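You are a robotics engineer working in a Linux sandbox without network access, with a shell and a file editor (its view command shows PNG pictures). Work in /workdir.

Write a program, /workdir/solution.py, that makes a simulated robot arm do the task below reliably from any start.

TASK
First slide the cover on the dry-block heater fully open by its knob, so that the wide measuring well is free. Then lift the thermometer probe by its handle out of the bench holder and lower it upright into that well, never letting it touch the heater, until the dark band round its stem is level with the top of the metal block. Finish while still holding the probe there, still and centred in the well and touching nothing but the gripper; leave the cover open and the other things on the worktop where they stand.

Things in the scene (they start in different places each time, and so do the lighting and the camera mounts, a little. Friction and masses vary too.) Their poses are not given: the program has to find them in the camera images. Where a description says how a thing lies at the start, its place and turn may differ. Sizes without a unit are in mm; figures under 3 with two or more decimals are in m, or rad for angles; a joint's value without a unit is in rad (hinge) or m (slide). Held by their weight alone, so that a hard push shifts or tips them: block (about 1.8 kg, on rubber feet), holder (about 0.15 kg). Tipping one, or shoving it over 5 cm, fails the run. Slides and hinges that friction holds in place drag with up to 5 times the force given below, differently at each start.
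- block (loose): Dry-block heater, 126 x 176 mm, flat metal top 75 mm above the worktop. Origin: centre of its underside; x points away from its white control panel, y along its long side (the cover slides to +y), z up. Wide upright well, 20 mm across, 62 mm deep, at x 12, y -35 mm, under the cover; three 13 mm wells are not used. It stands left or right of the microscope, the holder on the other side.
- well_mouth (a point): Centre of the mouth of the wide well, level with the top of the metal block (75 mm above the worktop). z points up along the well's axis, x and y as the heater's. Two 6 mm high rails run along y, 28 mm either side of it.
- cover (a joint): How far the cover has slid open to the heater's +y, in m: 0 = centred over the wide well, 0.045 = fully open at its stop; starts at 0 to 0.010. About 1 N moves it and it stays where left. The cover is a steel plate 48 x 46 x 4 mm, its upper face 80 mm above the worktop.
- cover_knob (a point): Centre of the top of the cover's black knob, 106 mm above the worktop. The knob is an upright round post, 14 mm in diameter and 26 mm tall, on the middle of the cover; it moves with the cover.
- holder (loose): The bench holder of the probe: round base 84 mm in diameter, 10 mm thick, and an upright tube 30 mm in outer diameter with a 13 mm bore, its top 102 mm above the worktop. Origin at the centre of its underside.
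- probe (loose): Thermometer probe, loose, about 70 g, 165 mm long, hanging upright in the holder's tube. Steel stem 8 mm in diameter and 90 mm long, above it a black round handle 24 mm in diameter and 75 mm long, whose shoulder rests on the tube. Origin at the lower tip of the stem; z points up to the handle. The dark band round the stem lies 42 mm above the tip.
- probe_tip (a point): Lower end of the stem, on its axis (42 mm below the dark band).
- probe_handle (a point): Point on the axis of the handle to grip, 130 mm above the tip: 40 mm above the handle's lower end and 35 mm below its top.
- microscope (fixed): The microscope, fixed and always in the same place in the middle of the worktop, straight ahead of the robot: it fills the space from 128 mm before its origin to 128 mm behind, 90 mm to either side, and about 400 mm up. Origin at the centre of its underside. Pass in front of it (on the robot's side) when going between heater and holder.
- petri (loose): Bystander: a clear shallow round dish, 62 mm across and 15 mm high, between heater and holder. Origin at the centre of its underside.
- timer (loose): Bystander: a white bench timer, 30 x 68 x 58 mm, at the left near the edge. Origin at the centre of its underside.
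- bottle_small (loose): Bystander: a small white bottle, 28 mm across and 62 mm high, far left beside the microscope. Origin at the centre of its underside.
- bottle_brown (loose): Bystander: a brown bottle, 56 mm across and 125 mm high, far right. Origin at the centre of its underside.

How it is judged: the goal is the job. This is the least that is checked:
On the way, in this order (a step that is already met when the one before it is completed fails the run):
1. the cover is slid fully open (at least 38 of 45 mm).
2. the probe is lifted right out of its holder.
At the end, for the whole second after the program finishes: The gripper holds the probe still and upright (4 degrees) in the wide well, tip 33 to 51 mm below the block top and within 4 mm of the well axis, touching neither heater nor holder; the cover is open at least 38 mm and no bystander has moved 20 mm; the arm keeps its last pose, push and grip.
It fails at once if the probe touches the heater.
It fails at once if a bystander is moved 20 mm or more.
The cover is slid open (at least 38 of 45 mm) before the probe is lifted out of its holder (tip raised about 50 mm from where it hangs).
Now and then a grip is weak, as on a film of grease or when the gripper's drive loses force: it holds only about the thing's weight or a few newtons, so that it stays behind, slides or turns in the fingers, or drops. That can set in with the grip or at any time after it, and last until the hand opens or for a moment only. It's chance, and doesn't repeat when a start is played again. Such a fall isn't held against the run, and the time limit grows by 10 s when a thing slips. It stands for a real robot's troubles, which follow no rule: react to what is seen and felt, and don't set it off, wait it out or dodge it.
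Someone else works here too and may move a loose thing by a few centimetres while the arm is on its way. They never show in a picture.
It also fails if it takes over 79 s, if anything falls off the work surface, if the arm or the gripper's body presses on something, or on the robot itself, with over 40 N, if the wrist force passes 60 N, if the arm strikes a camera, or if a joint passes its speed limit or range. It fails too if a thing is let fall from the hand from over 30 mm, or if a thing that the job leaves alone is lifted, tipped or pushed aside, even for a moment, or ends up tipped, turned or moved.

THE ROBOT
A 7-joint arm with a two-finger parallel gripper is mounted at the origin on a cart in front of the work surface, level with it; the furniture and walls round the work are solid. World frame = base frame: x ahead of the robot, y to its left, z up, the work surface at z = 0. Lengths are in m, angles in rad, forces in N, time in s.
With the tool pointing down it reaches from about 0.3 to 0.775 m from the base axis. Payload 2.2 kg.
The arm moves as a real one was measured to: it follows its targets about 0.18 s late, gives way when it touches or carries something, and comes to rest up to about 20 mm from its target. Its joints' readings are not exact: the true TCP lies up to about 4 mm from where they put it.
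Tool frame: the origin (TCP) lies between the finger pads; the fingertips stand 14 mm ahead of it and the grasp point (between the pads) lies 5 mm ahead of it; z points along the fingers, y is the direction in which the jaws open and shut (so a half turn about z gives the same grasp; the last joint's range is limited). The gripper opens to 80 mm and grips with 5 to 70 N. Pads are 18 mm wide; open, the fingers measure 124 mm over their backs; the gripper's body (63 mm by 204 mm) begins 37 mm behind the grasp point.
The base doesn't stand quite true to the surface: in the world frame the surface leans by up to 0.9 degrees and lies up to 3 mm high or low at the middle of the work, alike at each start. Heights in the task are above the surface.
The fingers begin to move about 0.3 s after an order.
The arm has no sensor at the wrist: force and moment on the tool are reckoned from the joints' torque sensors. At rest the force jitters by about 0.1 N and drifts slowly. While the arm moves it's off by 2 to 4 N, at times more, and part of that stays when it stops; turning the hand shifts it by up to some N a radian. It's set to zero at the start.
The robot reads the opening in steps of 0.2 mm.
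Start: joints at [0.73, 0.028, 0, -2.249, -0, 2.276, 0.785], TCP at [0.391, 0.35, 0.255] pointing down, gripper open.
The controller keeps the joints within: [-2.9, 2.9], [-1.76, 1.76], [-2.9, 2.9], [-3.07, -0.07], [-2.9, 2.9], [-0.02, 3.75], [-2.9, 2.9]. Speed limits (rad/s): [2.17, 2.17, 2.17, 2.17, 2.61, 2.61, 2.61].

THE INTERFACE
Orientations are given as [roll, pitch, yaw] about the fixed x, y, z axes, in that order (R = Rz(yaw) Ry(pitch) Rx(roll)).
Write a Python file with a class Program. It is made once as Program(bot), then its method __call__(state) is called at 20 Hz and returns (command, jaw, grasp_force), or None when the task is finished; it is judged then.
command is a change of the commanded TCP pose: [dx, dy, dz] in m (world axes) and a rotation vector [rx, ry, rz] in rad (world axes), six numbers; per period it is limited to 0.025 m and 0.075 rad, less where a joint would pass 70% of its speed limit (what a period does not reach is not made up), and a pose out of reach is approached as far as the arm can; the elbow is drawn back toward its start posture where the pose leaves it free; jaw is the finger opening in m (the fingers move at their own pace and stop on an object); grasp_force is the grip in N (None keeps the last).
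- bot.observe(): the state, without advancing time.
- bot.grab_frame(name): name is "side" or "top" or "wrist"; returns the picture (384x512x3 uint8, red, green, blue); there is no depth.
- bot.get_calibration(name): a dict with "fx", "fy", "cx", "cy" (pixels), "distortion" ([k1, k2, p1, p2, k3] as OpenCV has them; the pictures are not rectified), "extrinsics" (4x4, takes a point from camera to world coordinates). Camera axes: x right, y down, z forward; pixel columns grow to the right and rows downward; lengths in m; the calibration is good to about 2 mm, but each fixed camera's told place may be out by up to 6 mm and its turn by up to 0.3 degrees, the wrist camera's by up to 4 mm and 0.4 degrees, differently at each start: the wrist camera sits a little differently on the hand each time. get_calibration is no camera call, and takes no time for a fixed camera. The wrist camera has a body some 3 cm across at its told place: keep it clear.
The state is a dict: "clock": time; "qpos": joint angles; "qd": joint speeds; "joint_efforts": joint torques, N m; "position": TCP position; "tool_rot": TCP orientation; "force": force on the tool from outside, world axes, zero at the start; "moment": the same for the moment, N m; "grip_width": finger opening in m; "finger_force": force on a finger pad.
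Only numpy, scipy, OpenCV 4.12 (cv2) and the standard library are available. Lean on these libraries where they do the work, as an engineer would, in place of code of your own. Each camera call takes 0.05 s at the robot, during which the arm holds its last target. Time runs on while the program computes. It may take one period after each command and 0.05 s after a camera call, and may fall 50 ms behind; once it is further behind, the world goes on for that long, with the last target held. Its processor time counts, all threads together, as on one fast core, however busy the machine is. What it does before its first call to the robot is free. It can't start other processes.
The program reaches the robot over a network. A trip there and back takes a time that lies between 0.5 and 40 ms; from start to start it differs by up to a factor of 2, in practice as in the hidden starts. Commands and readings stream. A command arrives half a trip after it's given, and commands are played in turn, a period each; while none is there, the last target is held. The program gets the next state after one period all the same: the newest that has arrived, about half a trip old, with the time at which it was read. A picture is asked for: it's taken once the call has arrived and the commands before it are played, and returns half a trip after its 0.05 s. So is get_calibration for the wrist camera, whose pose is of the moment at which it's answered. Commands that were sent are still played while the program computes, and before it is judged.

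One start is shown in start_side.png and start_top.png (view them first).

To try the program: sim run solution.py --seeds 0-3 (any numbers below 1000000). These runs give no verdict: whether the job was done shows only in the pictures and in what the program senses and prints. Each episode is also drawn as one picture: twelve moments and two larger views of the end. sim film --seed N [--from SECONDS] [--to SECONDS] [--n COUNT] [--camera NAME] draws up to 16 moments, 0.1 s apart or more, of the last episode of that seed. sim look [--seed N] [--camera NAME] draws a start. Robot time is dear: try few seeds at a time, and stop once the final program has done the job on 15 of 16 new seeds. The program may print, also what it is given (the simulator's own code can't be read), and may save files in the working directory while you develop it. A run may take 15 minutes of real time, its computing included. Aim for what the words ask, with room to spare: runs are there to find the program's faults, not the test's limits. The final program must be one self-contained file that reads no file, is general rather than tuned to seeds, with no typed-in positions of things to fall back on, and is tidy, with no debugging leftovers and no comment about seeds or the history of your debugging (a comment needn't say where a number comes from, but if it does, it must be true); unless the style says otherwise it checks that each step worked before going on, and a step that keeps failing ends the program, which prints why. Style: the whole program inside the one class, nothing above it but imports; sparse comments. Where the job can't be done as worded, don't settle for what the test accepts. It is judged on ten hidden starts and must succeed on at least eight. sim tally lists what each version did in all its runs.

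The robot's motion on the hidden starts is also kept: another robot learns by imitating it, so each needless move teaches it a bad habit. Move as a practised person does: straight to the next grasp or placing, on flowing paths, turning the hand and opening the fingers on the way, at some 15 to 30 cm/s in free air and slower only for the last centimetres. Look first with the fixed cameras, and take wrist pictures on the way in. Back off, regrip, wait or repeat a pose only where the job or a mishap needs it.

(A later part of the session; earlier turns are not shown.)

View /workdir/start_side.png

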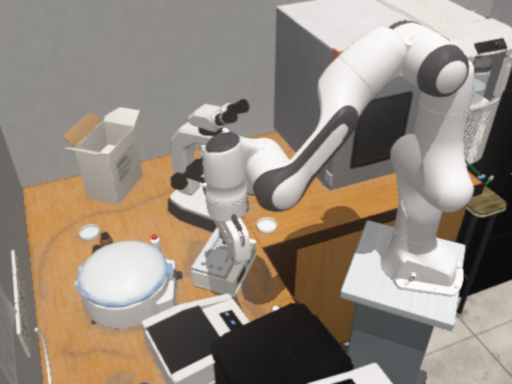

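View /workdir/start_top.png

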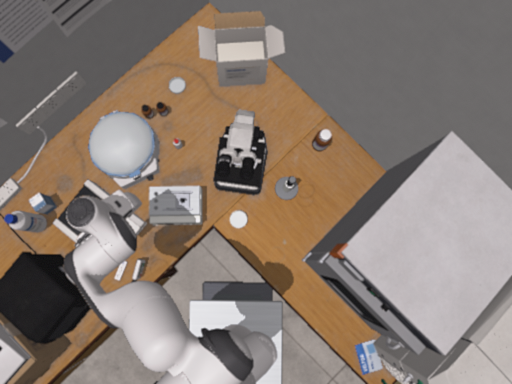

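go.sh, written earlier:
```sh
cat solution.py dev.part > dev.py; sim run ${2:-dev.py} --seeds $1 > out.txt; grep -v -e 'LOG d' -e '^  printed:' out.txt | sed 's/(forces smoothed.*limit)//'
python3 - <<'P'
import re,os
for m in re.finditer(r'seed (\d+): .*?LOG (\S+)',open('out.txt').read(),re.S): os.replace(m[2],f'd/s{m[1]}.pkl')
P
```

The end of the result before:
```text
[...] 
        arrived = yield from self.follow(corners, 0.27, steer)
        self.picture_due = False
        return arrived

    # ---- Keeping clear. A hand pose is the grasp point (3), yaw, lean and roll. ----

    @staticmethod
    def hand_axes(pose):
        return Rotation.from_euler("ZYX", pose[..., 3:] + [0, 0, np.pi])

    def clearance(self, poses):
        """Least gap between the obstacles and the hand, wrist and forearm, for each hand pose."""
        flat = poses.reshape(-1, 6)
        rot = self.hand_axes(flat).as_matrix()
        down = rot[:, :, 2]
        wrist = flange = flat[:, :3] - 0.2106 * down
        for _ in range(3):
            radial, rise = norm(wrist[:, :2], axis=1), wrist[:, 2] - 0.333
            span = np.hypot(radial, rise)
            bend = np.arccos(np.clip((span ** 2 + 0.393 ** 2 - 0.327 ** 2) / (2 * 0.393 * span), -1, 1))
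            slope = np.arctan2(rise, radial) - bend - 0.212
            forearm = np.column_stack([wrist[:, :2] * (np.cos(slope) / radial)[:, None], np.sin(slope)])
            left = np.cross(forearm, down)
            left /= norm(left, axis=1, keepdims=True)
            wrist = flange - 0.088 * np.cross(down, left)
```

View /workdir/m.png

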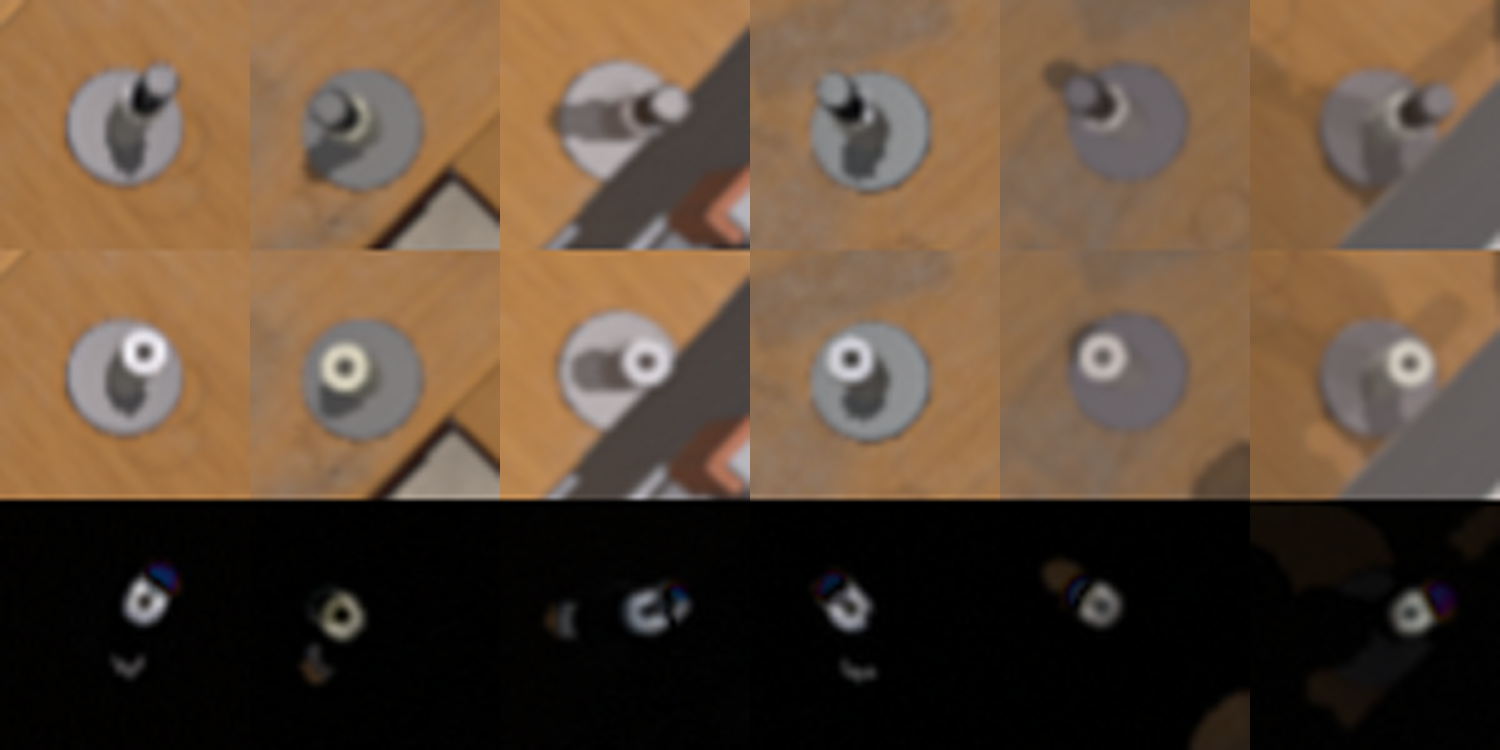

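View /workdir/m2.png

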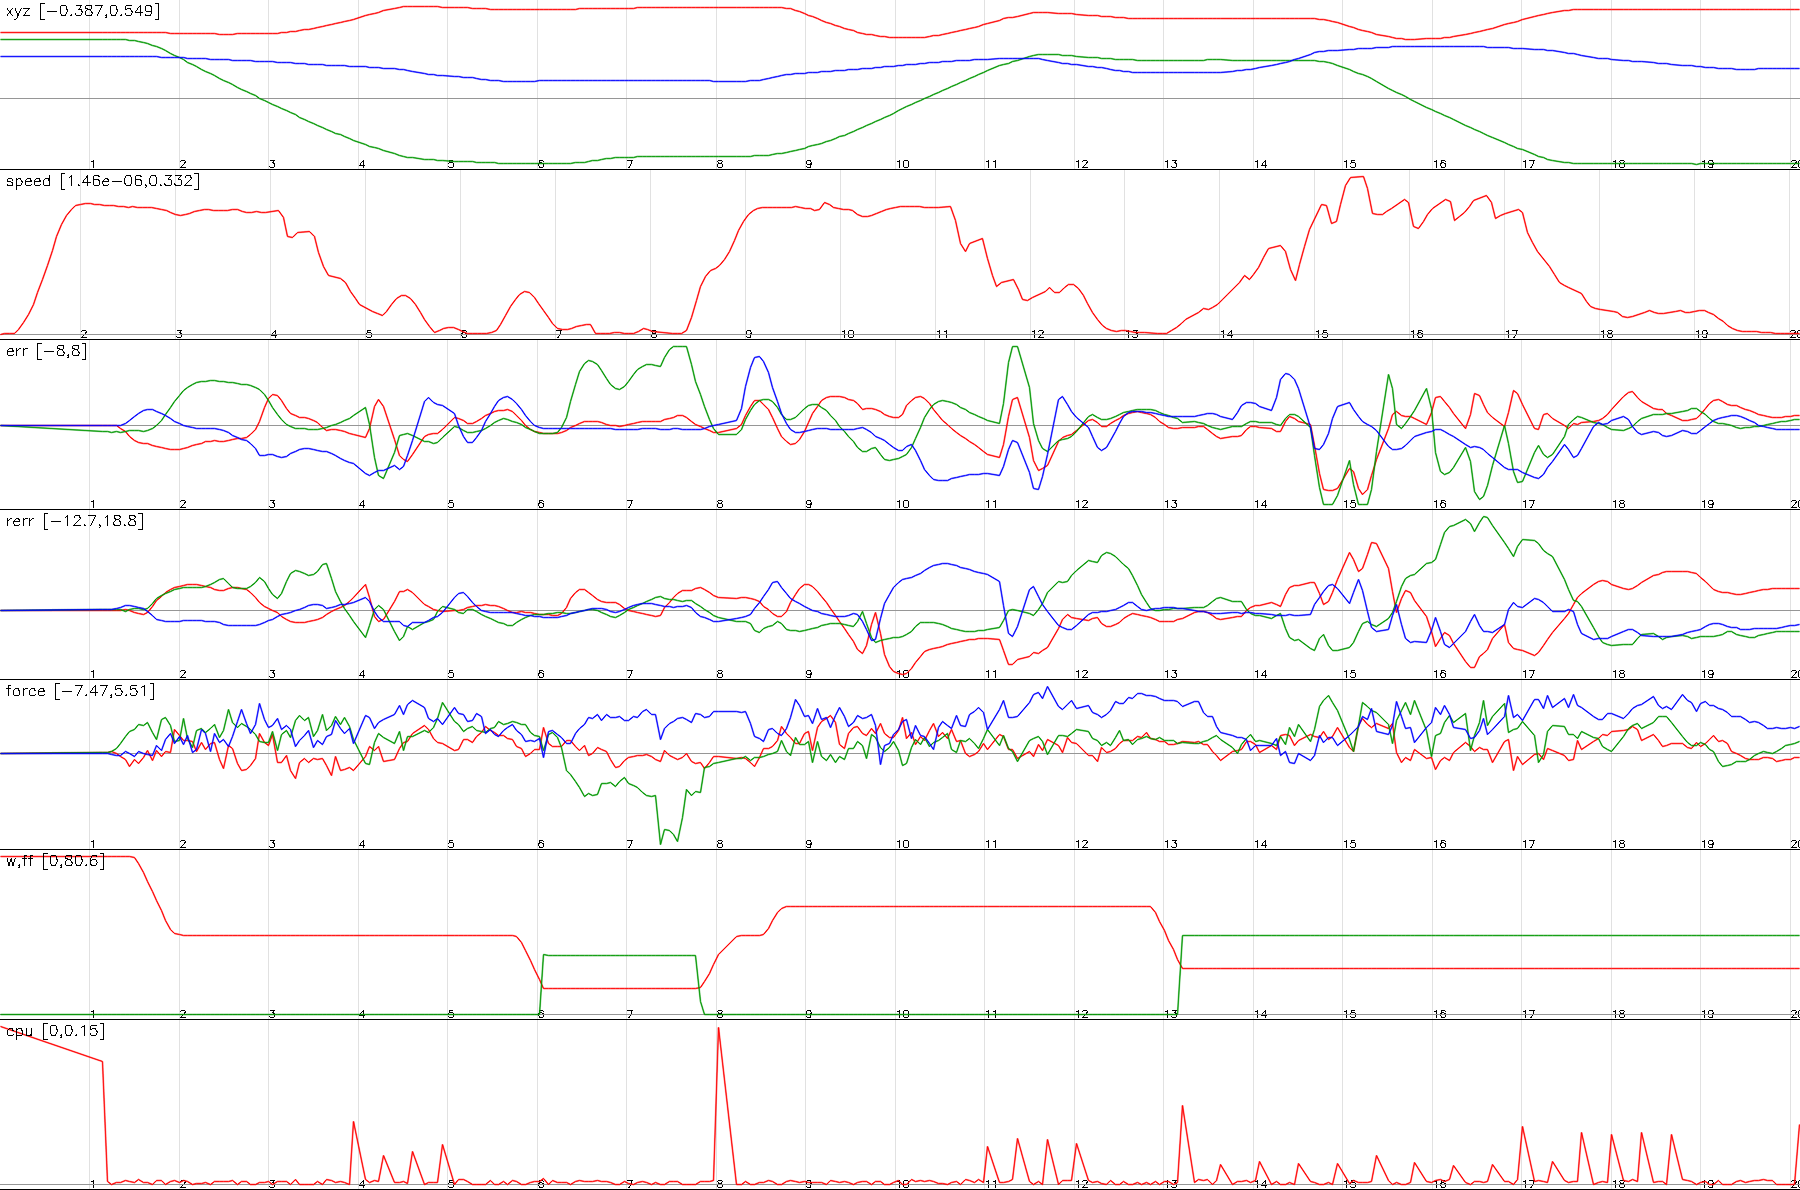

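```bash
cd /workdir; python3 - <<'E'
from ed import *
F='solution.py'
sub(F,"    LAG = 0.16","    def __call__",'''    LAG = 0.16

    def __init__(self, bot):
        cv2.setNumThreads(1)
        self.bot = bot
        self.state = self.axes = self.pivots = self.lens = self.mount = None
        self.aim = self.eased = self.commanded = None
        self.trim, self.rate, self.rubbing = np.zeros(6), np.zeros(6), np.zeros(7)
        self.readings, self.aims = deque(maxlen=8), deque(maxlen=12)
        self.jaw, self.squeeze = 0.08, 20.0
        self.heater = self.holder = self.held = self.gripped = None
        self.slips = self.unseen = 0
        self.well_shows = self.picture_due = self.regrip = False
        self.looked_at = -np.inf
        self.obstacles = list(self.FIXTURES)
        self.plate, self.rails, self.well = self.heater_edges()
        self.steps = self.job()

''')
rep(F,"    def draw_heater","    def heater_edges")
sub(F,"        self.plate = np.vstack","    @staticmethod\n    def holder_axes",'''        plate = [self.line([side, near, 0], [side, far, 0], [1, 0, 0], self.LIGHT, 12),
                 self.line([-0.046, near, 0], [side, near, 0], [0, -1, 0], self.LIGHT, 10),
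                 self.line([-0.046, far, 0], [side, far, 0], [0, 1, 0], self.LIGHT, 8)]
        plate += [self.arc([0.0023 + x, 0.097, 0], 0.0065, self.DARK, 10) for x in (-0.024, 0, 0.024)]
        rails = []
        for x in (-0.0283, 0.0283):
            for out, end in ((-1, -0.026), (1, 0.072)):
                flank = x + 0.003 * out
                rails += [self.line([flank, -0.026, 0], [flank, 0.072, 0], [out, 0, 0], self.DARK, 5),
                          self.line([x - 0.002, end, 0], [x + 0.002, end, 0], [0, out, 0], self.DARK, 2)]
        return np.vstack(plate), np.vstack(rails), self.arc([0, 0, 0], 0.0101, self.DARK, 30)

''')
rep(F,'''        try:
            command = next''','''        try:
            if norm(state["force"]) > 30:
                raise RuntimeError("the arm is pressing on something")
            command = next''')
sub(F,"        self.survey()\n","        yield self.servo()","        self.calibrate_wrist()\n        self.survey()\n")
rep(F,"    def survey(self):\n",'''    def calibrate_wrist(self):
        """Finds where the wrist camera sits from where it sees the finger pads."""
''')
rep(F,'''        if pads.share > 0.5:
            self.mount[:3, 3] -= pads.pose

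''','''        if pads.share > 0.45:
            self.mount[:3, 3] -= pads.pose
        else:
            self.say("the finger pads are not seen; using the wrist camera's told place")

    def survey(self):
''')
rep(F,"    @staticmethod\n    def insist",'''    def say(self, message):
        print(f"{self.now:.1f} s: {message}")

    @staticmethod
    def insist''')
sub(F,"    def tip_in(self","    # ---- Moving",'''    def in_holder(self, depth):
        """Whether the held probe's tip is at least this deep in the holder's tube."""
        offset = self.tip() - self.holder[:3]
        return norm(offset[:2]) < 0.015 and offset[2] < 0.102 - depth

    def probe_lost(self):
        return self.held is not None and self.state["grip_width"] < 0.018

    def grip_holds(self, view=None):
        """Follows the probe in the fingers. A brief slip in the open is made up for; worse calls for a new grip."""
        if view is not None:
            self.unseen = 0 if self.track_probe(view) else self.unseen + 1
            slip = norm(self.tip_in_hand(self.held) - self.tip_in_hand(self.gripped))
            if slip > 0.005:
                self.say(f"the probe has slipped by {1000 * slip:.0f} mm")
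                self.gripped, self.slips = self.held, self.slips + 1
        weak = self.state["finger_force"] < 10
        if weak and self.squeeze < 70:
            self.say("the grip has gone weak")
        if weak or self.slips:
            self.squeeze = 70.0
        self.regrip = self.unseen > 2 or self.slips > 2 or ((weak or self.slips > 0) and self.in_holder(0.02))
        return not self.regrip

    def put_back(self):
        """Hangs the probe in its holder again."""
        self.aim = self.eased + 0.15 * self.rate
        yield from self.pause(0.6, lambda: norm(self.error_from(self.aim)[:3]) < 0.006)
        self.track_probe(self.look_past_fingers())
        if not (self.probe_lost() or self.in_holder(0.008)):
            (yaw,), _ = self.posture([self.lift_points()])
            if not (yield from self.reach(lambda: self.upright_at(self.holder[:3] + [0, 0, 0.085], yaw),
                                          lambda view: self.track_probe(view) and self.track_holder(view),
                                          drop=0.065, gate=0.028, slow=0.03, tolerance=0.0013)):
                return self.probe_lost()

        def blocked():
            return self.error_from(self.recall(self.aims, self.now - self.LAG))[2] < -0.014

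        def steer(done, left):
            if self.now - self.looked_at > 0.3:
                self.track_probe(self.look_past_fingers())
            gap = self.tip()[2] + self.error_from(self.aim)[2] - self.holder[2] - 0.012
            return None if gap < 0.001 or blocked() or self.probe_lost() else (0.02 + 4 * gap, 0)

        yield from self.follow([self.aim, self.above(self.aim, self.handle()[2] - 0.004 - self.aim[2])], 0.1, steer)
        return not blocked()

    def dip_probe(self):
        if self.regrip and not self.probe_lost():
            yield from self.insist(self.put_back, "the probe could not be put back for a new grip")
        if self.probe_lost():
            if norm((self.tip() - self.holder[:3])[:2]) > 0.08:
                raise RuntimeError("the probe has fallen out of the fingers away from its holder")
            self.say("the probe has slid out of the fingers at its holder")
        if self.regrip or self.probe_lost():
            yield from self.let_go(0.055)
        if self.held is None:
            yield from self.insist(self.take_probe, "the probe could not be taken from its holder")
        (yaw,), _ = self.posture([self.dip_points()])

        def goal():
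            return self.upright_at(self.heater[:3] - [0, 0, self.BAND], yaw)

        def track(view):
            return self.unseen == 0 and self.track_heater(view) and self.heater[4] > 0.039

        if not (yield from self.reach(goal, track, drop=0.105, gate=0.056, slow=0.04, tolerance=0.0018,
                                      guard=self.grip_holds)):
            return False
        for _ in range(3):
            self.aim = goal()
            yield from self.settle()
            view = self.look_past_fingers()
            if not self.grip_holds(view) or self.probe_lost():
                break
            if track(view):
                offset = self.tip() - self.heater[:3]
                if norm(offset[:2]) < 0.002 and abs(offset[2] + self.BAND) < 0.003:
                    self.say(f"done: cover {1000 * self.heater[4]:.1f} mm open, tip {-1000 * offset[2]:.1f} mm deep "
                             f"and {1000 * norm(offset[:2]):.1f} mm off the well's axis")
                    return True
        return False

''')
rep(F,"self.gripped, self.unseen, self.slips = self.held, 0, 0","self.gripped, self.unseen, self.slips, self.regrip = self.held, 0, 0, False")
rep(F,"self.look_past_fingers(), band_shows=False)","self.look_past_fingers())")
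rep(F,"def track_probe(self, view, band_shows=True)","def track_probe(self, view)")
rep(F,"        view = self.from_hand(view)\n        spread","        view, band_shows = self.from_hand(view), not self.in_holder(0.03)\n        spread")
sub(F,"    def servo","        wanted = self.hand_axes(self.eased)",'''    def ease(self, elapsed):
        """Draws the eased pose after the aim, and gives its velocity and acceleration in world axes."""
        for _ in range(10):
            accel = 100 * (self.aim - self.eased) - 18 * self.rate
            self.rate = self.rate + accel * elapsed / 10
            self.eased = self.eased + self.rate * elapsed / 10
        self.aims.append((max(self.now, self.aims[-1][0] + 0.001), self.eased))
        to_world = np.eye(6)
        to_world[3:, 3:] = Rotation.from_euler("ZY", self.eased[3:5]).as_matrix()[:, ::-1]
        to_world[3:, 3] = 0, 0, 1
        return to_world @ self.rate, to_world @ accel

    def servo(self):
        """One command toward self.aim, set off by what the soft arm needs against drag, inertia and friction."""
        elapsed = np.clip(self.now - self.aims[-1][0], 0.01, 0.15)
        velocity, accel = self.ease(elapsed)
        point = self.working_point()
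        jac, at_point, at_wrist = map(self.jacobian, ([0, 0, self.PAD], point, [0, 0, -0.2]))
        inverse = np.linalg.pinv(jac)
        speeds, accels = inverse @ velocity, inverse @ accel
        elbow_drift = (np.eye(7) - inverse @ jac)[:, 2] * -0.6 * self.state["qpos"][2]

        # Feedback acts across the path, and mostly at low speed.
        error = self.error_from(self.recall(self.aims, self.now - self.LAG))
        error -= velocity * (velocity[:3] @ error[:3]) / (velocity[:3] @ velocity[:3] + 0.02 ** 2)
        error *= np.repeat([1, 0.7], 3) / (1 + (norm(self.rate * self.METRIC) / 0.1) ** 2)
        motion = (speeds + elbow_drift + 4 * np.linalg.pinv(at_point) @ error) * elapsed
        self.rubbing = np.clip(self.rubbing + motion / 0.001, -1, 1)
        limit = np.repeat([0.02, 0.06], 3)
        self.trim = np.clip(self.trim + error * elapsed, -limit, limit)

        stiffness = jac.T * self.TOOL_STIFFNESS @ jac + np.diag(self.STIFFNESS)
        load = 0.0 if self.held is None else 0.7
        torque = (jac.T @ (self.TOOL_DAMPING * velocity) + self.DAMPING * speeds
                  + self.WRIST_MASS * at_wrist[:3].T @ at_wrist[:3] @ accels + self.INERTIA * accels
                  + self.FRICTION * self.rubbing + self.SAG + load * jac[2])
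        correction = at_point @ (np.linalg.solve(stiffness, torque) - self.JOINT_OFFSETS) + self.trim + 0.4 * error
        if self.picture_due:  # the target will be held while the picture is taken
            correction += 0.045 * velocity

''')
sub(F,"            if self.picture_due:\n                view = self.look_past","            if norm((goal() - planned)",'''            view = self.look_past_fingers() if self.picture_due else None
            if self.probe_lost() or (guard and not guard(view)):
                return None
            if view and near and track(view):
                seen_at = self.now
''')
import re
s=open(F).read()
s=re.sub(r'print\(f"\{self.now:.1f\} s: ([a-z][^{"]*)"\)',r'self.say("\1")',s)
s=s.replace('''print(f"Stopped at {state['clock']:.1f} s: {reason}")''','self.say(f"stopped: {reason}")')
s=s.replace("# ---- Moving ----","# ---- Moving. A hand pose is the grasp point (3), yaw, lean and roll. ----").replace("# ---- Keeping clear. A hand pose is the grasp point (3), yaw, lean and roll. ----","# ---- Keeping clear ----")
s=s.replace("# The arm's links (a, d, quarter turns of twist) and its joints' behaviour, fitted to recorded motion.","# The arm's links: a, d and quarter turns of twist.").replace("    JOINT_OFFSETS =","    # A rough model of how its joints read and respond.\n    JOINT_OFFSETS =")
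open(F,'w').write(s)
E
awk 'length>120' solution.py; grep -n print solution.py; python3 mock.py "[{}]" | grep -v cover
cat > inj.part <<'E'

Dev = Program
class Program(Dev):
    stage=0;t0=0
    def survey(s):
        super().survey(); s.holder=s.holder+[.022,-.022,0,0,0,0,0]
    def slide_cover(s):
        if s.stage==0:
            s.stage=1;print('INJECT short slide');yield from s.follow([s.aim,s.aim+np.r_[s.knob(.02)-s.knob(0),0,0,0]],.05,lambda a,b:(.05,0));yield from s.pause(.4)
        else: yield from super().slide_cover()
    def __call__(s,st):
        r=super().__call__(st)
        if r is None: return r
        if s.stage==1 and s.held is not None and s.tip()[2]>.018 and s.gripped is not None: s.stage=2;s.t0=s.now;print('INJECT loose jaw in lift',s.now)
        if s.stage==2:
            if s.now<s.t0+.25: return r[0],.027,r[2]
            s.stage=3
        if s.stage==3 and s.held is not None and abs(s.tip()[1])<.03: s.stage=4;s.slips=3;print('INJECT regrip demand',s.now)
        return r
E
cat solution.py dev.part inj.part > inj.py; sh go.sh 10 inj.py
```

```text
            start = self.search(view, outline, pose + np.outer(turns, np.eye(7)[3]), self.grid(reach, reach, step), blur)
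92:        print(f"{self.now:.1f} s: {message}")
time grasp lift ins final z drift clear
seed 10: ran (35.04 s, 0.92 s of it while the program computed)
  peaks : {'wrist_N': 13.44, 'joint_speed': 0.47}
    INJECT short slide
    5.4 s: the cover is not seen fully open
    10.9 s: the target has shifted, so the way there is planned anew
    INJECT loose jaw in lift 13.4333
    13.9 s: the grip has gone weak
    14.2 s: the probe has slid out of the fingers at its holder
    INJECT regrip demand 19.025
    25.3 s: the grip has gone weak
    33.5 s: done: cover 44.7 mm open, tip 41.8 mm deep and 0.4 mm off the well's axis
seed 10 drawn, picture: /workdir/pics/film_26_10.png
1 run
multiprocessing.pool.RemoteTraceback: 
"""
Traceback (most recent call last):
  File "/workdir/mock.py", line 37, in run
    r=p(b.observe())
  File "/workdir/solution.py", line 73, in __call__
    command = next(self.steps, None)
  File "/workdir/solution.py", line 85, in job
    self.calibrate_wrist()
    ~~~~~~~~~~~~~~~~~~~~^^
  File "/workdir/solution.py", line 103, in calibrate_wrist
    self.lens = self.bot.get_calibration("wrist")
                ^^^^^^^^^^^^^^^^^^^^^^^^
AttributeError: 'Bot' object has no attribute 'get_calibration'
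"""

The above exception was the direct cause of the following exception:

Traceback (most recent call last):
  File "/workdir/mock.py", line 51, in <module>
    sweep(eval(sys.argv[1]))
    ~~~~~^^^^^^^^^^^^^^^^^^^
  File "/workdir/mock.py", line 48, in sweep
    R=np.array([r[0] for r in pool.map(run,[(i,kw) for i in seeds])]);print(kw,R.mean(0).round(1),R.max(0).round(1)[:-1],R[:,-1].min().round(),flush=True)
                              ~~~~~~~~^^^^^^^^^^^^^^^^^^^^^^^^^^^^^
AttributeError: 'Bot' object has no attribute 'get_calibration'
```

```bash
cd /workdir && cat solution.py
```

```bash
cd /workdir && cat go.sh dev.part sm.py an.py inj.py; sim tally
```

```text
from collections import deque
from types import SimpleNamespace

import cv2
import numpy as np
from numpy.linalg import norm
from scipy.interpolate import interp1d
from scipy.ndimage import gaussian_filter1d
from scipy.optimize import least_squares
from scipy.spatial.transform import Rotation


class Program:
    """Slides the heater's cover open, then holds the thermometer probe in the wide well."""

    DARK, LIGHT, GREY, ANY = range(4)  # how an outline stands out from its surroundings

    PAD_EDGES = (((6.9, 10.9, 13.6), (9.2, 9.0, -4), (0, 1, 0)),  # ends in mm, outward direction
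                 ((8.7, 8.2, -4), (-8.7, 8.2, -4), (0, 1, 0)),
                 ((-8.6, 8.2, -4), (-8.6, 0, -4), (-1, 0, 0)),
                 ((6.9, 1, 13.6), (6.9, 10.9, 13.6), (1, 0, 0)))
    PAD = 0.005  # grasp point ahead of the TCP
    TRAVEL = 0.045
    BAND = 0.042
    STICK_OUT = 0.137  # grasp point above the tip; leaves a gap between the handle and the palm

    # Keep-out boxes for what never moves (centre, half size, yaw): three for the microscope, one for the cabinet.
    FIXTURES = (((0.65, -0.008, 0.1), (0.13, 0.09, 0.1), -0.08),
                ((0.67, -0.012, 0.2), (0.1, 0.05, 0.18), -0.08),
                ((0.55, -0.002, 0.37), (0.045, 0.055, 0.04), -0.08),
                ((0.26, -0.589, 0.24), (0.225, 0.28, 0.245), -np.pi / 4))
    HAND_BALLS = np.array([(0, y, z, 0.03) for y in (-0.075, 0, 0.075) for z in (-0.06, -0.085)]
                          + [(0, 0, z, 0.047) for z in (-0.14, -0.2, -0.255)]
                          + [(0.072, 0.011, -0.084, 0.022), (0, 0.055, -0.125, 0.03)])
    ARM_BALLS = np.array([(0, 0, 0, 0.05), (0, 0.04, 0, 0.052), (0, 0.08, 0, 0.052), (-0.06, 0.085, 0, 0.04),
                          (-0.12, 0.075, 0, 0.04), (-0.18, 0.04, 0, 0.055), (-0.22, 0, 0, 0.06)])
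    MARGIN = 0.02
    METRIC = np.array([1, 1, 1, 0.28, 0.35, 0.35])  # path length per unit of a hand pose

    # The arm's links: a, d and quarter turns of twist.
    LINKS = np.array([(0, 0.333, 0), (0, 0, -1), (0, 0.316, 1), (0.0825, 0, 1), (-0.0825, 0.384, -1),
                      (0, 0, 1), (0.088, 0.2056, 1)])
    # A rough model of how its joints read and respond.
    JOINT_OFFSETS = np.array([0, 0, 0, 0, 0.026, -0.004, -0.046])
    STIFFNESS, TOOL_STIFFNESS = np.array([108, 35, 74, 18, 39, 44, 7.5]), np.repeat([303, 10.8], 3)
    DAMPING, TOOL_DAMPING = np.array([14.4, 6.7, 10.7, 5.5, 4.4, 5.2, 0.96]), np.repeat([29, 1.6], 3)
    INERTIA, WRIST_MASS = np.array([0.27, 0.6, 0.18, 0.15, 0.09, 0.09, 0.08]), 4.5
    FRICTION = np.array([0.99, 1.01, 0.54, 0.78, 0.89, 1.0, 0.35])
    SAG = np.array([-0.7, -0.48, -0.19, 0.58, -0.19, -0.59, -0.02])
    LAG = 0.16

    def __init__(self, bot):
        cv2.setNumThreads(1)
        self.bot = bot
        self.state = self.axes = self.pivots = self.lens = self.mount = None
        self.aim = self.eased = self.commanded = None
        self.trim, self.rate, self.rubbing = np.zeros(6), np.zeros(6), np.zeros(7)
        self.readings, self.aims = deque(maxlen=8), deque(maxlen=12)
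        self.jaw, self.squeeze = 0.08, 20.0
        self.heater = self.holder = self.held = self.gripped = None
        self.slips = self.unseen = 0
        self.well_shows = self.picture_due = self.regrip = False
        self.looked_at = -np.inf
        self.obstacles = list(self.FIXTURES)
        self.plate, self.rails, self.well = self.heater_edges()
        self.steps = self.job()

    def __call__(self, state):
        self.note(state)
        try:
            if norm(state["force"]) > 30:
                raise RuntimeError("the arm is pressing on something")
            command = next(self.steps, None)
        except RuntimeError as reason:
            self.say(f"stopped: {reason}")
            return None
        return None if command is None else (command, self.jaw, self.squeeze)

    # ---- The job ----

    def job(self):
        self.aim = self.eased = self.hand_pose()
        self.aims.append((self.now, self.aim))
        self.commanded = self.state["position"], Rotation.from_euler("xyz", self.state["tool_rot"])
        self.calibrate_wrist()
        self.survey()
        yield self.servo()
        yield from self.insist(self.open_cover, "the cover would not open")
        yield from self.insist(self.dip_probe, "the probe could not be brought into the well")

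    def say(self, message):
        print(f"{self.now:.1f} s: {message}")

    @staticmethod
    def insist(step, complaint, tries=4):
        for _ in range(tries):
            if (yield from step()):
                return
        raise RuntimeError(complaint)

    def calibrate_wrist(self):
        """Finds where the wrist camera sits from where it sees the finger pads."""
        self.lens = self.bot.get_calibration("wrist")
        told = np.eye(4)
        told[:3, 3], told[:3, :3] = self.commanded[0], self.commanded[1].as_matrix()
        self.mount = np.linalg.solve(told, self.lens["extrinsics"])
        view = self.from_hand(self.look())
        shift = self.search(view, self.pad_outline, np.outer([-0.003, 0, 0.003], [0, 0, 1]),
                            self.grid(0.009, 0.006, 0.001), 1.5)
        pads = self.refine(view, self.pad_outline, shift, [0.004] * 3)
        if pads.share > 0.45:
            self.mount[:3, 3] -= pads.pose
        else:
            self.say("the finger pads are not seen; using the wrist camera's told place")

    def survey(self):
        view = self.view_of(self.bot.grab_frame("top"), self.bot.get_calibration("top"))
        starts = [[0.52, y, 0.075, yaw, 0.005, 0, 0] for y in (-0.27, 0.21) for yaw in np.linspace(-0.4, 0.4, 9)]
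        pose = self.search(view, self.heater_outline, np.array(starts), self.grid(0.14, 0.14, 0.005), 1)
        heater = self.refine(view, self.heater_outline, pose, [0.01, 0.01, 0.002, 0.1, 0.003, 0.001, 0.001],
                             reaches=(2, 2))
        starts = [[x, -np.sign(pose[1]) * y, 0, 0, 0, 0, 0] for x in (0.41, 0.59) for y in (0.14, 0.32)]
        pose = self.search(view, self.holder_outline, np.array(starts), self.grid(0.09, 0.09, 0.004), 1)
        holder = self.refine(view, self.holder_outline, pose, [0.01, 0.01] + [0.001] * 5, reaches=(2, 2))
        if min(heater.share, holder.share) < 0.45:
            raise RuntimeError("the top camera does not show both the heater and the holder")
        self.heater, self.holder = heater.pose, holder.pose
        cap = self.search(view, self.cap_outline, [np.array([0.7, -0.31, 0.125])], self.grid(0.12, 0.14, 0.004), 1)
        self.obstacles.append((cap * [1, 1, 0.5], (0.023, 0.023, 0.0625), 0))

    def knob(self, travel):
        yaw = self.heater[3]
        return self.heater[:3] + [-travel * np.sin(yaw), travel * np.cos(yaw), 0.024]

    def handle(self):
        return self.holder[:3] + self.holder_axes(self.holder) @ [*self.holder[3:5], 0.012 + self.STICK_OUT]

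    def lift_points(self):
        return [self.handle() + [0, 0, up] for up in (0, 0.05, 0.11)]

    def dip_points(self):
        return [self.heater[:3] + [0, 0, self.STICK_OUT + up] for up in (-self.BAND, 0, 0.045)]

    def tip(self):
        return self.tool[:3] @ [*self.tip_in_hand(self.held), 1]

    def upright_at(self, tip, yaw):
        pose = np.array([0, 0, 0, yaw, self.held[3], -self.held[4]])
        pose[:3] = tip - self.hand_axes(pose).apply(self.tip_in_hand(self.held) - [0, 0, self.PAD])
        return pose

    def open_cover(self):
        self.jaw, self.squeeze = 0.04, 30.0
        (yaw,), lean = self.posture([[self.knob(0), self.knob(self.TRAVEL)]])
        if not (yield from self.reach(lambda: np.r_[self.knob(self.heater[4]), yaw, lean, 0], self.track_heater,
                                      drop=0.065, gate=0.028, slow=0.08, tolerance=0.005)):
            return False
        if (yield from self.close_on(0.014)):
            yield from self.slide_cover()
        yield from self.let_go(0.04)
        view = self.look_past_fingers()
        travels = self.heater + np.outer(np.arange(0.001, 0.046, 0.002) - self.heater[4], np.eye(7)[4])
        self.heater = self.search(view, self.heater_outline, travels, self.grid(0.003, 0.003, 0.001), 2)
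        self.well_shows = self.track_heater(view, 0.005) and self.heater[4] > self.TRAVEL - 0.003
        if not self.well_shows:
            self.say("the cover is not seen fully open")
        return self.well_shows

    def slide_cover(self):
        """Draws the gripped knob along the rails until it stands against the stop."""
        along = np.r_[self.knob(1) - self.knob(0), 0, 0, 0]
        start, trim, stroke = self.hand_pose(), self.trim, self.TRAVEL - self.heater[4]
        progress = deque([-1], maxlen=3)

        def steer(done, left):
            progress.append((self.hand_pose() - start) @ along - stroke)
            if progress[-1] > 0.005 or (progress[-1] > -0.001 and np.ptp(progress) < 0.0006):
                return None
            return max(0.018, 8 * (stroke - done)), 0

        yield from self.follow([self.aim, self.aim + (stroke + 0.016) * along], 0.09, steer)
        self.aim = self.aim + ((self.hand_pose() - self.aim) @ along) * along
        self.trim = trim

    def take_probe(self):
        self.jaw, self.squeeze = 0.055, 40.0
        (yaw, _), lean = self.posture([self.lift_points(), self.dip_points()])
        drop = 0.085 if norm(self.aim[:3] - self.handle()) > 0.012 else 0.008
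        if not (yield from self.reach(lambda: np.r_[self.handle(), yaw, lean, 0], self.track_holder,
                                      drop=drop, gate=0.6 * drop, slow=0.1, tolerance=0.005)):
            return False
        if (yield from self.close_on(0.024)) and self.state["finger_force"] > 10:
            self.aim = np.r_[self.hand_pose()[:3], self.aim[3:]]
            grasped = np.linalg.solve(self.tool, [*self.handle(), 1])
            self.held = np.array([grasped[0], 0, grasped[2], self.hand_pose()[4], 0])
            if self.track_probe(self.look_past_fingers()):
                self.gripped, self.unseen, self.slips, self.regrip = self.held, 0, 0, False
                return True
        self.say("the handle is not firmly in the fingers")
        yield from self.let_go(0.055)
        return False

    def in_holder(self, depth):
        """Whether the held probe's tip is at least this deep in the holder's tube."""
        offset = self.tip() - self.holder[:3]
        return norm(offset[:2]) < 0.015 and offset[2] < 0.102 - depth

    def probe_lost(self):
        return self.held is not None and self.state["grip_width"] < 0.018

    def grip_holds(self, view=None):
        """Follows the probe in the fingers. A brief slip in the open is made up for; worse calls for a new grip."""
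        if view is not None:
            self.unseen = 0 if self.track_probe(view) else self.unseen + 1
            slip = norm(self.tip_in_hand(self.held) - self.tip_in_hand(self.gripped))
            if slip > 0.005:
                self.say(f"the probe has slipped by {1000 * slip:.0f} mm")
                self.gripped, self.slips = self.held, self.slips + 1
        weak = self.state["finger_force"] < 10
        if weak and self.squeeze < 70:
            self.say("the grip has gone weak")
        if weak or self.slips:
            self.squeeze = 70.0
        self.regrip = self.unseen > 2 or self.slips > 2 or ((weak or self.slips > 0) and self.in_holder(0.02))
        return not self.regrip

    def put_back(self):
        """Hangs the probe in its holder again."""
        self.aim = self.eased + 0.15 * self.rate
        yield from self.pause(0.6, lambda: norm(self.error_from(self.aim)[:3]) < 0.006)
        self.track_probe(self.look_past_fingers())
        if not (self.probe_lost() or self.in_holder(0.008)):
            (yaw,), _ = self.posture([self.lift_points()])
            if not (yield from self.reach(lambda: self.upright_at(self.holder[:3] + [0, 0, 0.085], yaw),
                                          lambda view: self.track_probe(view) and self.track_holder(view),
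                                          drop=0.065, gate=0.028, slow=0.03, tolerance=0.0013)):
                return self.probe_lost()

        def blocked():
            return self.error_from(self.recall(self.aims, self.now - self.LAG))[2] < -0.014

        def steer(done, left):
            if self.now - self.looked_at > 0.3:
                self.track_probe(self.look_past_fingers())
            gap = self.tip()[2] + self.error_from(self.aim)[2] - self.holder[2] - 0.012
            return None if gap < 0.001 or blocked() or self.probe_lost() else (0.02 + 4 * gap, 0)

        yield from self.follow([self.aim, self.above(self.aim, self.handle()[2] - 0.004 - self.aim[2])], 0.1, steer)
        return not blocked()

    def dip_probe(self):
        if self.regrip and not self.probe_lost():
            yield from self.insist(self.put_back, "the probe could not be put back for a new grip")
        if self.probe_lost():
            if norm((self.tip() - self.holder[:3])[:2]) > 0.08:
                raise RuntimeError("the probe has fallen out of the fingers away from its holder")
            self.say("the probe has slid out of the fingers at its holder")
        if self.regrip or self.probe_lost():
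            yield from self.let_go(0.055)
        if self.held is None:
            yield from self.insist(self.take_probe, "the probe could not be taken from its holder")
        (yaw,), _ = self.posture([self.dip_points()])

        def goal():
            return self.upright_at(self.heater[:3] - [0, 0, self.BAND], yaw)

        def track(view):
            return self.unseen == 0 and self.track_heater(view) and self.heater[4] > 0.039

        if not (yield from self.reach(goal, track, drop=0.105, gate=0.056, slow=0.04, tolerance=0.0018,
                                      guard=self.grip_holds)):
            return False
        for _ in range(3):
            self.aim = goal()
            yield from self.settle()
            view = self.look_past_fingers()
            if not self.grip_holds(view) or self.probe_lost():
                break
            if track(view):
                offset = self.tip() - self.heater[:3]
                if norm(offset[:2]) < 0.002 and abs(offset[2] + self.BAND) < 0.003:
                    self.say(f"done: cover {1000 * self.heater[4]:.1f} mm open, tip {-1000 * offset[2]:.1f} mm deep "
                             f"and {1000 * norm(offset[:2]):.1f} mm off the well's axis")
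                    return True
        return False

    # ---- Moving. A hand pose is the grasp point (3), yaw, lean and roll. ----

    def note(self, state):
        """Works out the joints' axes and the tool's pose from the corrected joint readings."""
        self.state, self.axes, self.pivots = state, [], []
        tool = np.eye(4)
        angles = np.column_stack([self.LINKS[:, 2] * np.pi / 2, state["qpos"] + self.JOINT_OFFSETS])
        for (a, d, _), turn in zip(self.LINKS, Rotation.from_euler("XZ", angles).as_matrix()):
< truncated lines 295-622 >
...ld is not None:
            for radius, low, high in ((0.0055, -0.002, 0.09), (0.013, 0.09, 0.165)):
                rims = [self.arc([0, 0, z], radius, self.ANY, 12) for z in (low, high)]
                self.blank(view, self.placed(rims, self.tip_in_hand(self.held), self.probe_axes(self.held))[:, :3])
        return view

    def locate(self, view, outline, pose, spread, turns=(0,)):
        """Fits a thing near where it was last seen, or else further off, in case someone has moved it."""
        if self.sample(view.clear, self.project(view, outline(pose, view.pose[:3, 3])[None, :26, :3])).mean() < 0.3:
            return None
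        for reach, step, blur, turns in ((0.012, 0.002, 2, (0,)), (0.054, 0.003, 3, turns)):
            start = self.search(view, outline, pose + np.outer(turns, np.eye(7)[3]), self.grid(reach, reach, step), blur)
            fit = self.refine(view, outline, start, spread, start * [1, 1, 1, 1, 1, 0.7, 0.7], (6, 4, 3, 2))
            if fit.share > 0.5 and fit.matched[:26].sum() >= 0.55 * max(fit.visible[:26].sum(), 16):
                return fit.pose
        return None

    def track_heater(self, view, cover_spread=0.002):
        pose = self.locate(self.without_probe(view), self.heater_outline, self.heater,
                           [0.01, 0.01, 0.003, 0.05, cover_spread, 0.012, 0.012], (-0.14, 0, 0.14))
        if pose is not None:
            self.heater = pose
        return pose is not None

    def track_holder(self, view):
        pose = self.locate(self.without_probe(view), self.holder_outline, self.holder * [1, 1, 1, 0, 0, 1, 1],
                           [0.01, 0.01, 0.003, 0.0005, 0.0005, 0.012, 0.012])
        if pose is not None:
            self.holder = pose
        return pose is not None

    def track_probe(self, view):
        """Fits the probe where it was in the hand, or else slid along its axis and turned between the pads."""
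        view, band_shows = self.from_hand(view), not self.in_holder(0.03)
        spread = [0.001, 0.001, 0.003, 0.03 if band_shows else 0.005, 0.01]
        fit = self.refine(view, self.probe_outline, self.held, spread, reaches=(7, 4, 3, 2))
        if fit.share < (0.85 if band_shows else 0.66):
            x, _, z, pitch, _ = self.held
            turned = [np.array([x - (z - self.PAD) * np.tan(pitch), 0, self.PAD, pitch + turn, 0])
                      for turn in (np.linspace(-0.4, 0.4, 41) if band_shows else np.linspace(-0.04, 0.04, 5))]
            slides = [np.outer(np.arange(-0.008, 0.034, 0.001), -self.probe_axes(pose)[:, 2]) for pose in turned]
            slipped = self.refine(view, self.probe_outline,
                                  self.search(view, self.probe_outline, turned, slides, 1.3), spread)
            fit = slipped if slipped.share > fit.share + 0.04 else fit
        band, shoulder = fit.matched[:12].mean(), fit.matched[12:22].mean()
        seen = min(fit.share, shoulder, band if band_shows else 1) >= 0.5
        if seen:
            self.held = fit.pose
        return seen

    # ---- Outlines: rows of (point, tangent, outward direction, kind of edge) ----

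    @staticmethod
    def line(a, b, outward, kind, count):
        a, b = np.asarray(a, float), np.asarray(b, float)
        rows = np.empty((count, 10))
        rows[:, :3] = a + np.outer((np.arange(count) + 0.5) / count, b - a)
        rows[:, 3:6], rows[:, 6:9], rows[:, 9] = (b - a) / norm(b - a), outward, kind
        return rows

    @staticmethod
    def arc(centre, radius, kind, count, middle=0.0, half=np.pi):
        angle = middle + half * ((2 * np.arange(count) + 1) / count - 1)
        rows = np.zeros((count, 10))
        rows[:, 6], rows[:, 7], rows[:, 9] = np.cos(angle), np.sin(angle), kind
        rows[:, 3], rows[:, 4] = -rows[:, 7], rows[:, 6]
        rows[:, :3] = centre + radius * rows[:, 6:9]
        return rows

    def post(self, eye, radius, low, high, foot, count):
        """The near rim of a dark upright cylinder's foot (radius, height), and its two sides from low to high."""
        facing = np.arctan2(eye[1], eye[0])
        half = np.arccos(radius / max(norm(eye[:2]), 1.01 * radius))
        parts = [self.arc([0, 0, foot[1]], foot[0], self.DARK, count, facing, 0.75 * half)]
        for angle in (facing - half, facing + half):
            out = np.array([np.cos(angle), np.sin(angle), 0])
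            parts.append(self.line(radius * out + [0, 0, low], radius * out + [0, 0, high], out, self.DARK, count))
        return parts

    @staticmethod
    def placed(parts, origin, rot):
        rows = np.vstack(parts)
        rows[:, :9] = (rows[:, :9].reshape(-1, 3) @ rot.T).reshape(-1, 9)
        rows[:, :3] += origin
        return rows

    @staticmethod
    def heater_axes(pose):
        return Rotation.from_euler("zxy", pose[[3, 5, 6]]).as_matrix()

    def heater_outline(self, pose, eye):
        """pose: well mouth (3), yaw, cover travel, tilt (2). The knob comes first."""
        rot = self.heater_axes(pose)
        eye = (eye - pose[:3]) @ rot
        knob = self.post(eye - [0, pose[4], 0], 0.0069, 0.015, 0.028, (0.008, 0.0057), 6)
        knob.append(self.arc([0, 0, 0.0287], 0.0067, self.DARK, 8, np.arctan2(pose[4] - eye[1], -eye[0]), 1.3))
        parts = [self.placed(knob, [0, pose[4], 0], np.eye(3)), self.plate, self.rails.copy()]
        parts[-1][:, 2] = 0.006 * (np.sum((eye - self.rails[:, :3]) * self.rails[:, 6:9], axis=1) < 0)
        return self.placed(parts + [self.well] if self.well_shows else parts, pose[:3], rot)

    def heater_edges(self):
        """The fixed edges on top of the heater, with the mouth of the wide well as origin."""
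        side, near, far = 0.0502, -0.0507, 0.1205
        plate = [self.line([side, near, 0], [side, far, 0], [1, 0, 0], self.LIGHT, 12),
                 self.line([-0.046, near, 0], [side, near, 0], [0, -1, 0], self.LIGHT, 10),
                 self.line([-0.046, far, 0], [side, far, 0], [0, 1, 0], self.LIGHT, 8)]
        plate += [self.arc([0.0023 + x, 0.097, 0], 0.0065, self.DARK, 10) for x in (-0.024, 0, 0.024)]
        rails = []
        for x in (-0.0283, 0.0283):
            for out, end in ((-1, -0.026), (1, 0.072)):
                flank = x + 0.003 * out
                rails += [self.line([flank, -0.026, 0], [flank, 0.072, 0], [out, 0, 0], self.DARK, 5),
                          self.line([x - 0.002, end, 0], [x + 0.002, end, 0], [0, out, 0], self.DARK, 2)]
        return np.vstack(plate), np.vstack(rails), self.arc([0, 0, 0], 0.0101, self.DARK, 30)

    @staticmethod
    def holder_axes(pose):
        return Rotation.from_euler("xy", pose[5:]).as_matrix()

    def hoop(self, eye, radius, height, lighter):
        """The near side of an edge round the probe; lighter says whether that is above (1) or below (-1)."""
        rows = self.arc([0, 0, height], radius, self.DARK, 6, np.arctan2(eye[1], eye[0]), 1.0)
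        rows[:, 6:9] = 0, 0, lighter
        return rows

    def handle_parts(self, eye, upto):
        """The handle's shoulder, sides and grey ring, with the probe's tip as origin."""
        return [*self.post(eye, 0.0118, 0.097, upto, (0.011, 0.091), 10),
                self.hoop(eye, 0.0124, 0.1506, 1), self.hoop(eye, 0.0118, 0.1547, -1)]

    def holder_outline(self, pose, eye):
        """pose: centre of the underside (3), sideways offset of the probe (2), tilt (2)."""
        rot = self.holder_axes(pose)
        eye = (eye - pose[:3]) @ rot
        if self.held is None:
            tip = [*pose[3:5], 0.012]
            cap = self.arc([0, 0, 0.165], 0.0104, self.ANY, 14)
            parts = [self.placed([*self.handle_parts(eye - tip, 0.148), cap], tip, np.eye(3))]
        else:
            parts = [self.arc([0, 0, 0.102], 0.0065, self.DARK, 16), self.arc([0, 0, 0.102], 0.015, self.LIGHT, 24)]
        parts.append(self.arc([0, 0, 0], 0.0417, self.GREY, 32, np.arctan2(eye[1], eye[0]), 2.4))
        parts[-1][:, 2] = 0.01 * (parts[-1][:, 6:9] @ eye < 0.042)
        return self.placed(parts, pose[:3], rot)

    @staticmethod
    def probe_axes(pose):
        return Rotation.from_euler("xy", [np.pi + pose[4], pose[3]]).as_matrix()

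    def probe_outline(self, pose, eye):
        """pose, in the tool frame: the point of the handle meant to be gripped (3), pitch, roll."""
        rot, tip = self.probe_axes(pose), self.tip_in_hand(pose)
        eye = (eye - tip) @ rot
        band = [self.hoop(eye, 0.0041, 0.0397, -1), self.hoop(eye, 0.0041, 0.0434, 1)]
        return self.placed(band + self.handle_parts(eye, 0.122), tip, rot)

    def tip_in_hand(self, pose):
        return pose[:3] - self.STICK_OUT * self.probe_axes(pose)[:, 2]

    def cap_outline(self, centre, eye):
        """The brown bottle's white cap."""
        return np.vstack([self.arc(centre, 0.02, kind, 16) for kind in (self.LIGHT, self.GREY)])

    def pad_outline(self, shift, eye):
        """The dark finger pads in the tool frame."""
        parts = []
        for mirror in (np.array([1, 1, 1]), np.array([1, -1, 1])):
            for a, b, outward in self.PAD_EDGES:
                ends = (np.array([a, b]) / 1000 + [0, self.state["grip_width"] / 2, 0]) * mirror
                parts.append(self.line(*ends, outward * mirror, self.DARK, 8))
        return self.placed(parts, shift, np.eye(3))

    # ---- Matching outlines to pictures ----

    @staticmethod
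    def project(view, points):
        local = (points - view.pose[:3, 3]) @ view.pose[:3, :3]
        flat = np.clip(local[..., :2] / np.maximum(local[..., 2:], 1e-3), -1.2, 1.2)
        lens = view.lens
        flat *= 1 + lens["distortion"][0] * (flat[..., :1] ** 2 + flat[..., 1:] ** 2)
        return flat * [lens["fx"], lens["fy"]] + [lens["cx"], lens["cy"]]

    @staticmethod
    def sample(image, pixels):
        return cv2.remap(image, pixels.astype(np.float32), None, cv2.INTER_LINEAR)

    def pixel_normals(self, view, rows):
        pixels = self.project(view, rows[:, :3])
        along = self.project(view, rows[:, :3] + 1e-4 * rows[:, 3:6]) - pixels
        out = self.project(view, rows[:, :3] + 1e-4 * rows[:, 6:9]) - pixels
        normals = along[:, ::-1] * [1, -1] / (norm(along, axis=1, keepdims=True) + 1e-12)
        return pixels, normals * np.sign(np.sum(normals * out, axis=1, keepdims=True))

    def edge_field(self, view, blur):
        """Soft unit gradients of brightness and of woodiness, which shadows hardly change."""
        red, green, blue = cv2.split(cv2.GaussianBlur(view.image, (0, 0), blur))
        total = red + green + blue + 30
        field = []
        for channel, floor in ((cv2.log(total), 0.06), ((red - blue) / total, 0.025)):
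            gx, gy = (cv2.Sobel(channel, -1, i, 1 - i, scale=blur / 8) for i in (1, 0))
            scale = view.clear / cv2.sqrt(gx * gx + gy * gy + floor ** 2)
            field += [gx * scale, gy * scale]
        return cv2.merge(field)

    def search(self, view, outline, poses, shifts, blur):
        """The best of the poses, each tried at all the shifts (one list for all, or one for each)."""
        field = self.edge_field(view, blur)
        best, best_score = None, -np.inf
        for pose, shifts in zip(poses, np.broadcast_to(shifts, (len(poses), *np.shape(shifts)[-2:]))):
            rows = outline(pose, view.pose[:3, 3])
            rows = rows[rows[:, 9] != self.ANY]
            normals = self.pixel_normals(view, rows)[1]
            kind = rows[:, 9:]
            weights = np.hstack([normals * (kind == self.DARK) - normals * (kind == self.LIGHT),
                                 normals * (kind == self.GREY)])
            seen = self.sample(field, self.project(view, rows[:, :3] + shifts[:, None]))
            scores = seen.reshape(len(shifts), -1) @ weights.ravel().astype(np.float32)
            if scores.max() > best_score:
                best, best_score = pose.copy(), scores.max()
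                best[:3] += shifts[scores.argmax()]
        return best

    @staticmethod
    def grid(reach_x, reach_y, step):
        x, y = np.meshgrid(*(step * np.arange(-round(r / step), round(r / step) + 1) for r in (reach_x, reach_y)))
        return np.column_stack([x.ravel(), y.ravel(), np.zeros(x.size)])

    def edge_offsets(self, view, pixels, normals, kind, reach):
        """Distance along each normal to the edge of the right kind, and whether there is one."""
        steps = np.arange(-reach - 1.5, reach + 1.6, 0.5)
        profile = self.sample(view.image, pixels[:, None] + steps[:, None] * normals[:, None])
        inner, outer = profile[:, :-4], profile[:, 4:]
        strength = norm(outer - inner, axis=2)
        total = profile.sum(axis=2) + 30
        wood = (profile[..., 0] - profile[..., 2]) / total
        rise, browner = total[:, 4:] - total[:, :-4], wood[:, 4:] - wood[:, :-4] > 0.05
        kind = kind[:, None]
        fits = np.select([kind == self.DARK, kind == self.LIGHT, kind == self.GREY],
                         [rise > 0, (rise < 0) | browner, browner], True)
        contrast = (strength / (total[:, 4:] + total[:, :-4]))[:, 1:-1]
        before, peak, after = strength[:, :-2], strength[:, 1:-1], strength[:, 2:]
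        merit = (peak > before) * (peak >= after) * (peak > 6) * fits[:, 1:-1] * np.sqrt(contrast)
        merit = merit * np.exp(-0.5 * (steps[3:-3] / reach) ** 2)
        pick = np.arange(len(pixels)), merit.argmax(axis=1)
        fraction = (after - before)[pick] / np.maximum((2 * peak - before - after)[pick], 1e-6) / 2
        found = merit[pick] > 0
        return np.where(found, steps[3:-3][pick[1]] + 0.5 * fraction, 0), found

    def refine(self, view, outline, pose, spread, prior=None, reaches=(5, 3, 2)):
        """Robust fit of an outline to the nearby edges; spread is how far each number may be from the prior."""
        prior = pose if prior is None else prior
        spread, eye = np.asarray(spread), view.pose[:3, 3]
        for reach in reaches:
            rows = outline(pose, eye)
            pixels, normals = self.pixel_normals(view, rows)
            visible = self.sample(view.clear, pixels[None])[0] > 0.99
            offsets, found = self.edge_offsets(view, pixels, normals, rows[:, 9], reach)
            found &= visible
            nudged = np.array([outline(pose + d, eye)[:, :3] for d in np.diag(spread * 0.01)])
            slopes = 100 * np.sum((self.project(view, nudged) - pixels) * normals, axis=2).T
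            change = np.zeros(len(pose))
            for scale in np.geomspace(reach * 0.6, 0.5, 6):
                weighted = slopes.T * found / (1 + ((offsets - slopes @ change) / scale) ** 2)
                change = np.linalg.solve(weighted @ slopes + np.eye(len(pose)),
                                         weighted @ offsets + (prior - pose) / spread)
            pose = pose + change * spread
        matched = found & (np.abs(offsets - slopes @ change) < 0.9)
        return SimpleNamespace(pose=pose, matched=matched, visible=visible,
                               share=matched.sum() / max(visible.sum(), 0.6 * len(visible)))
```

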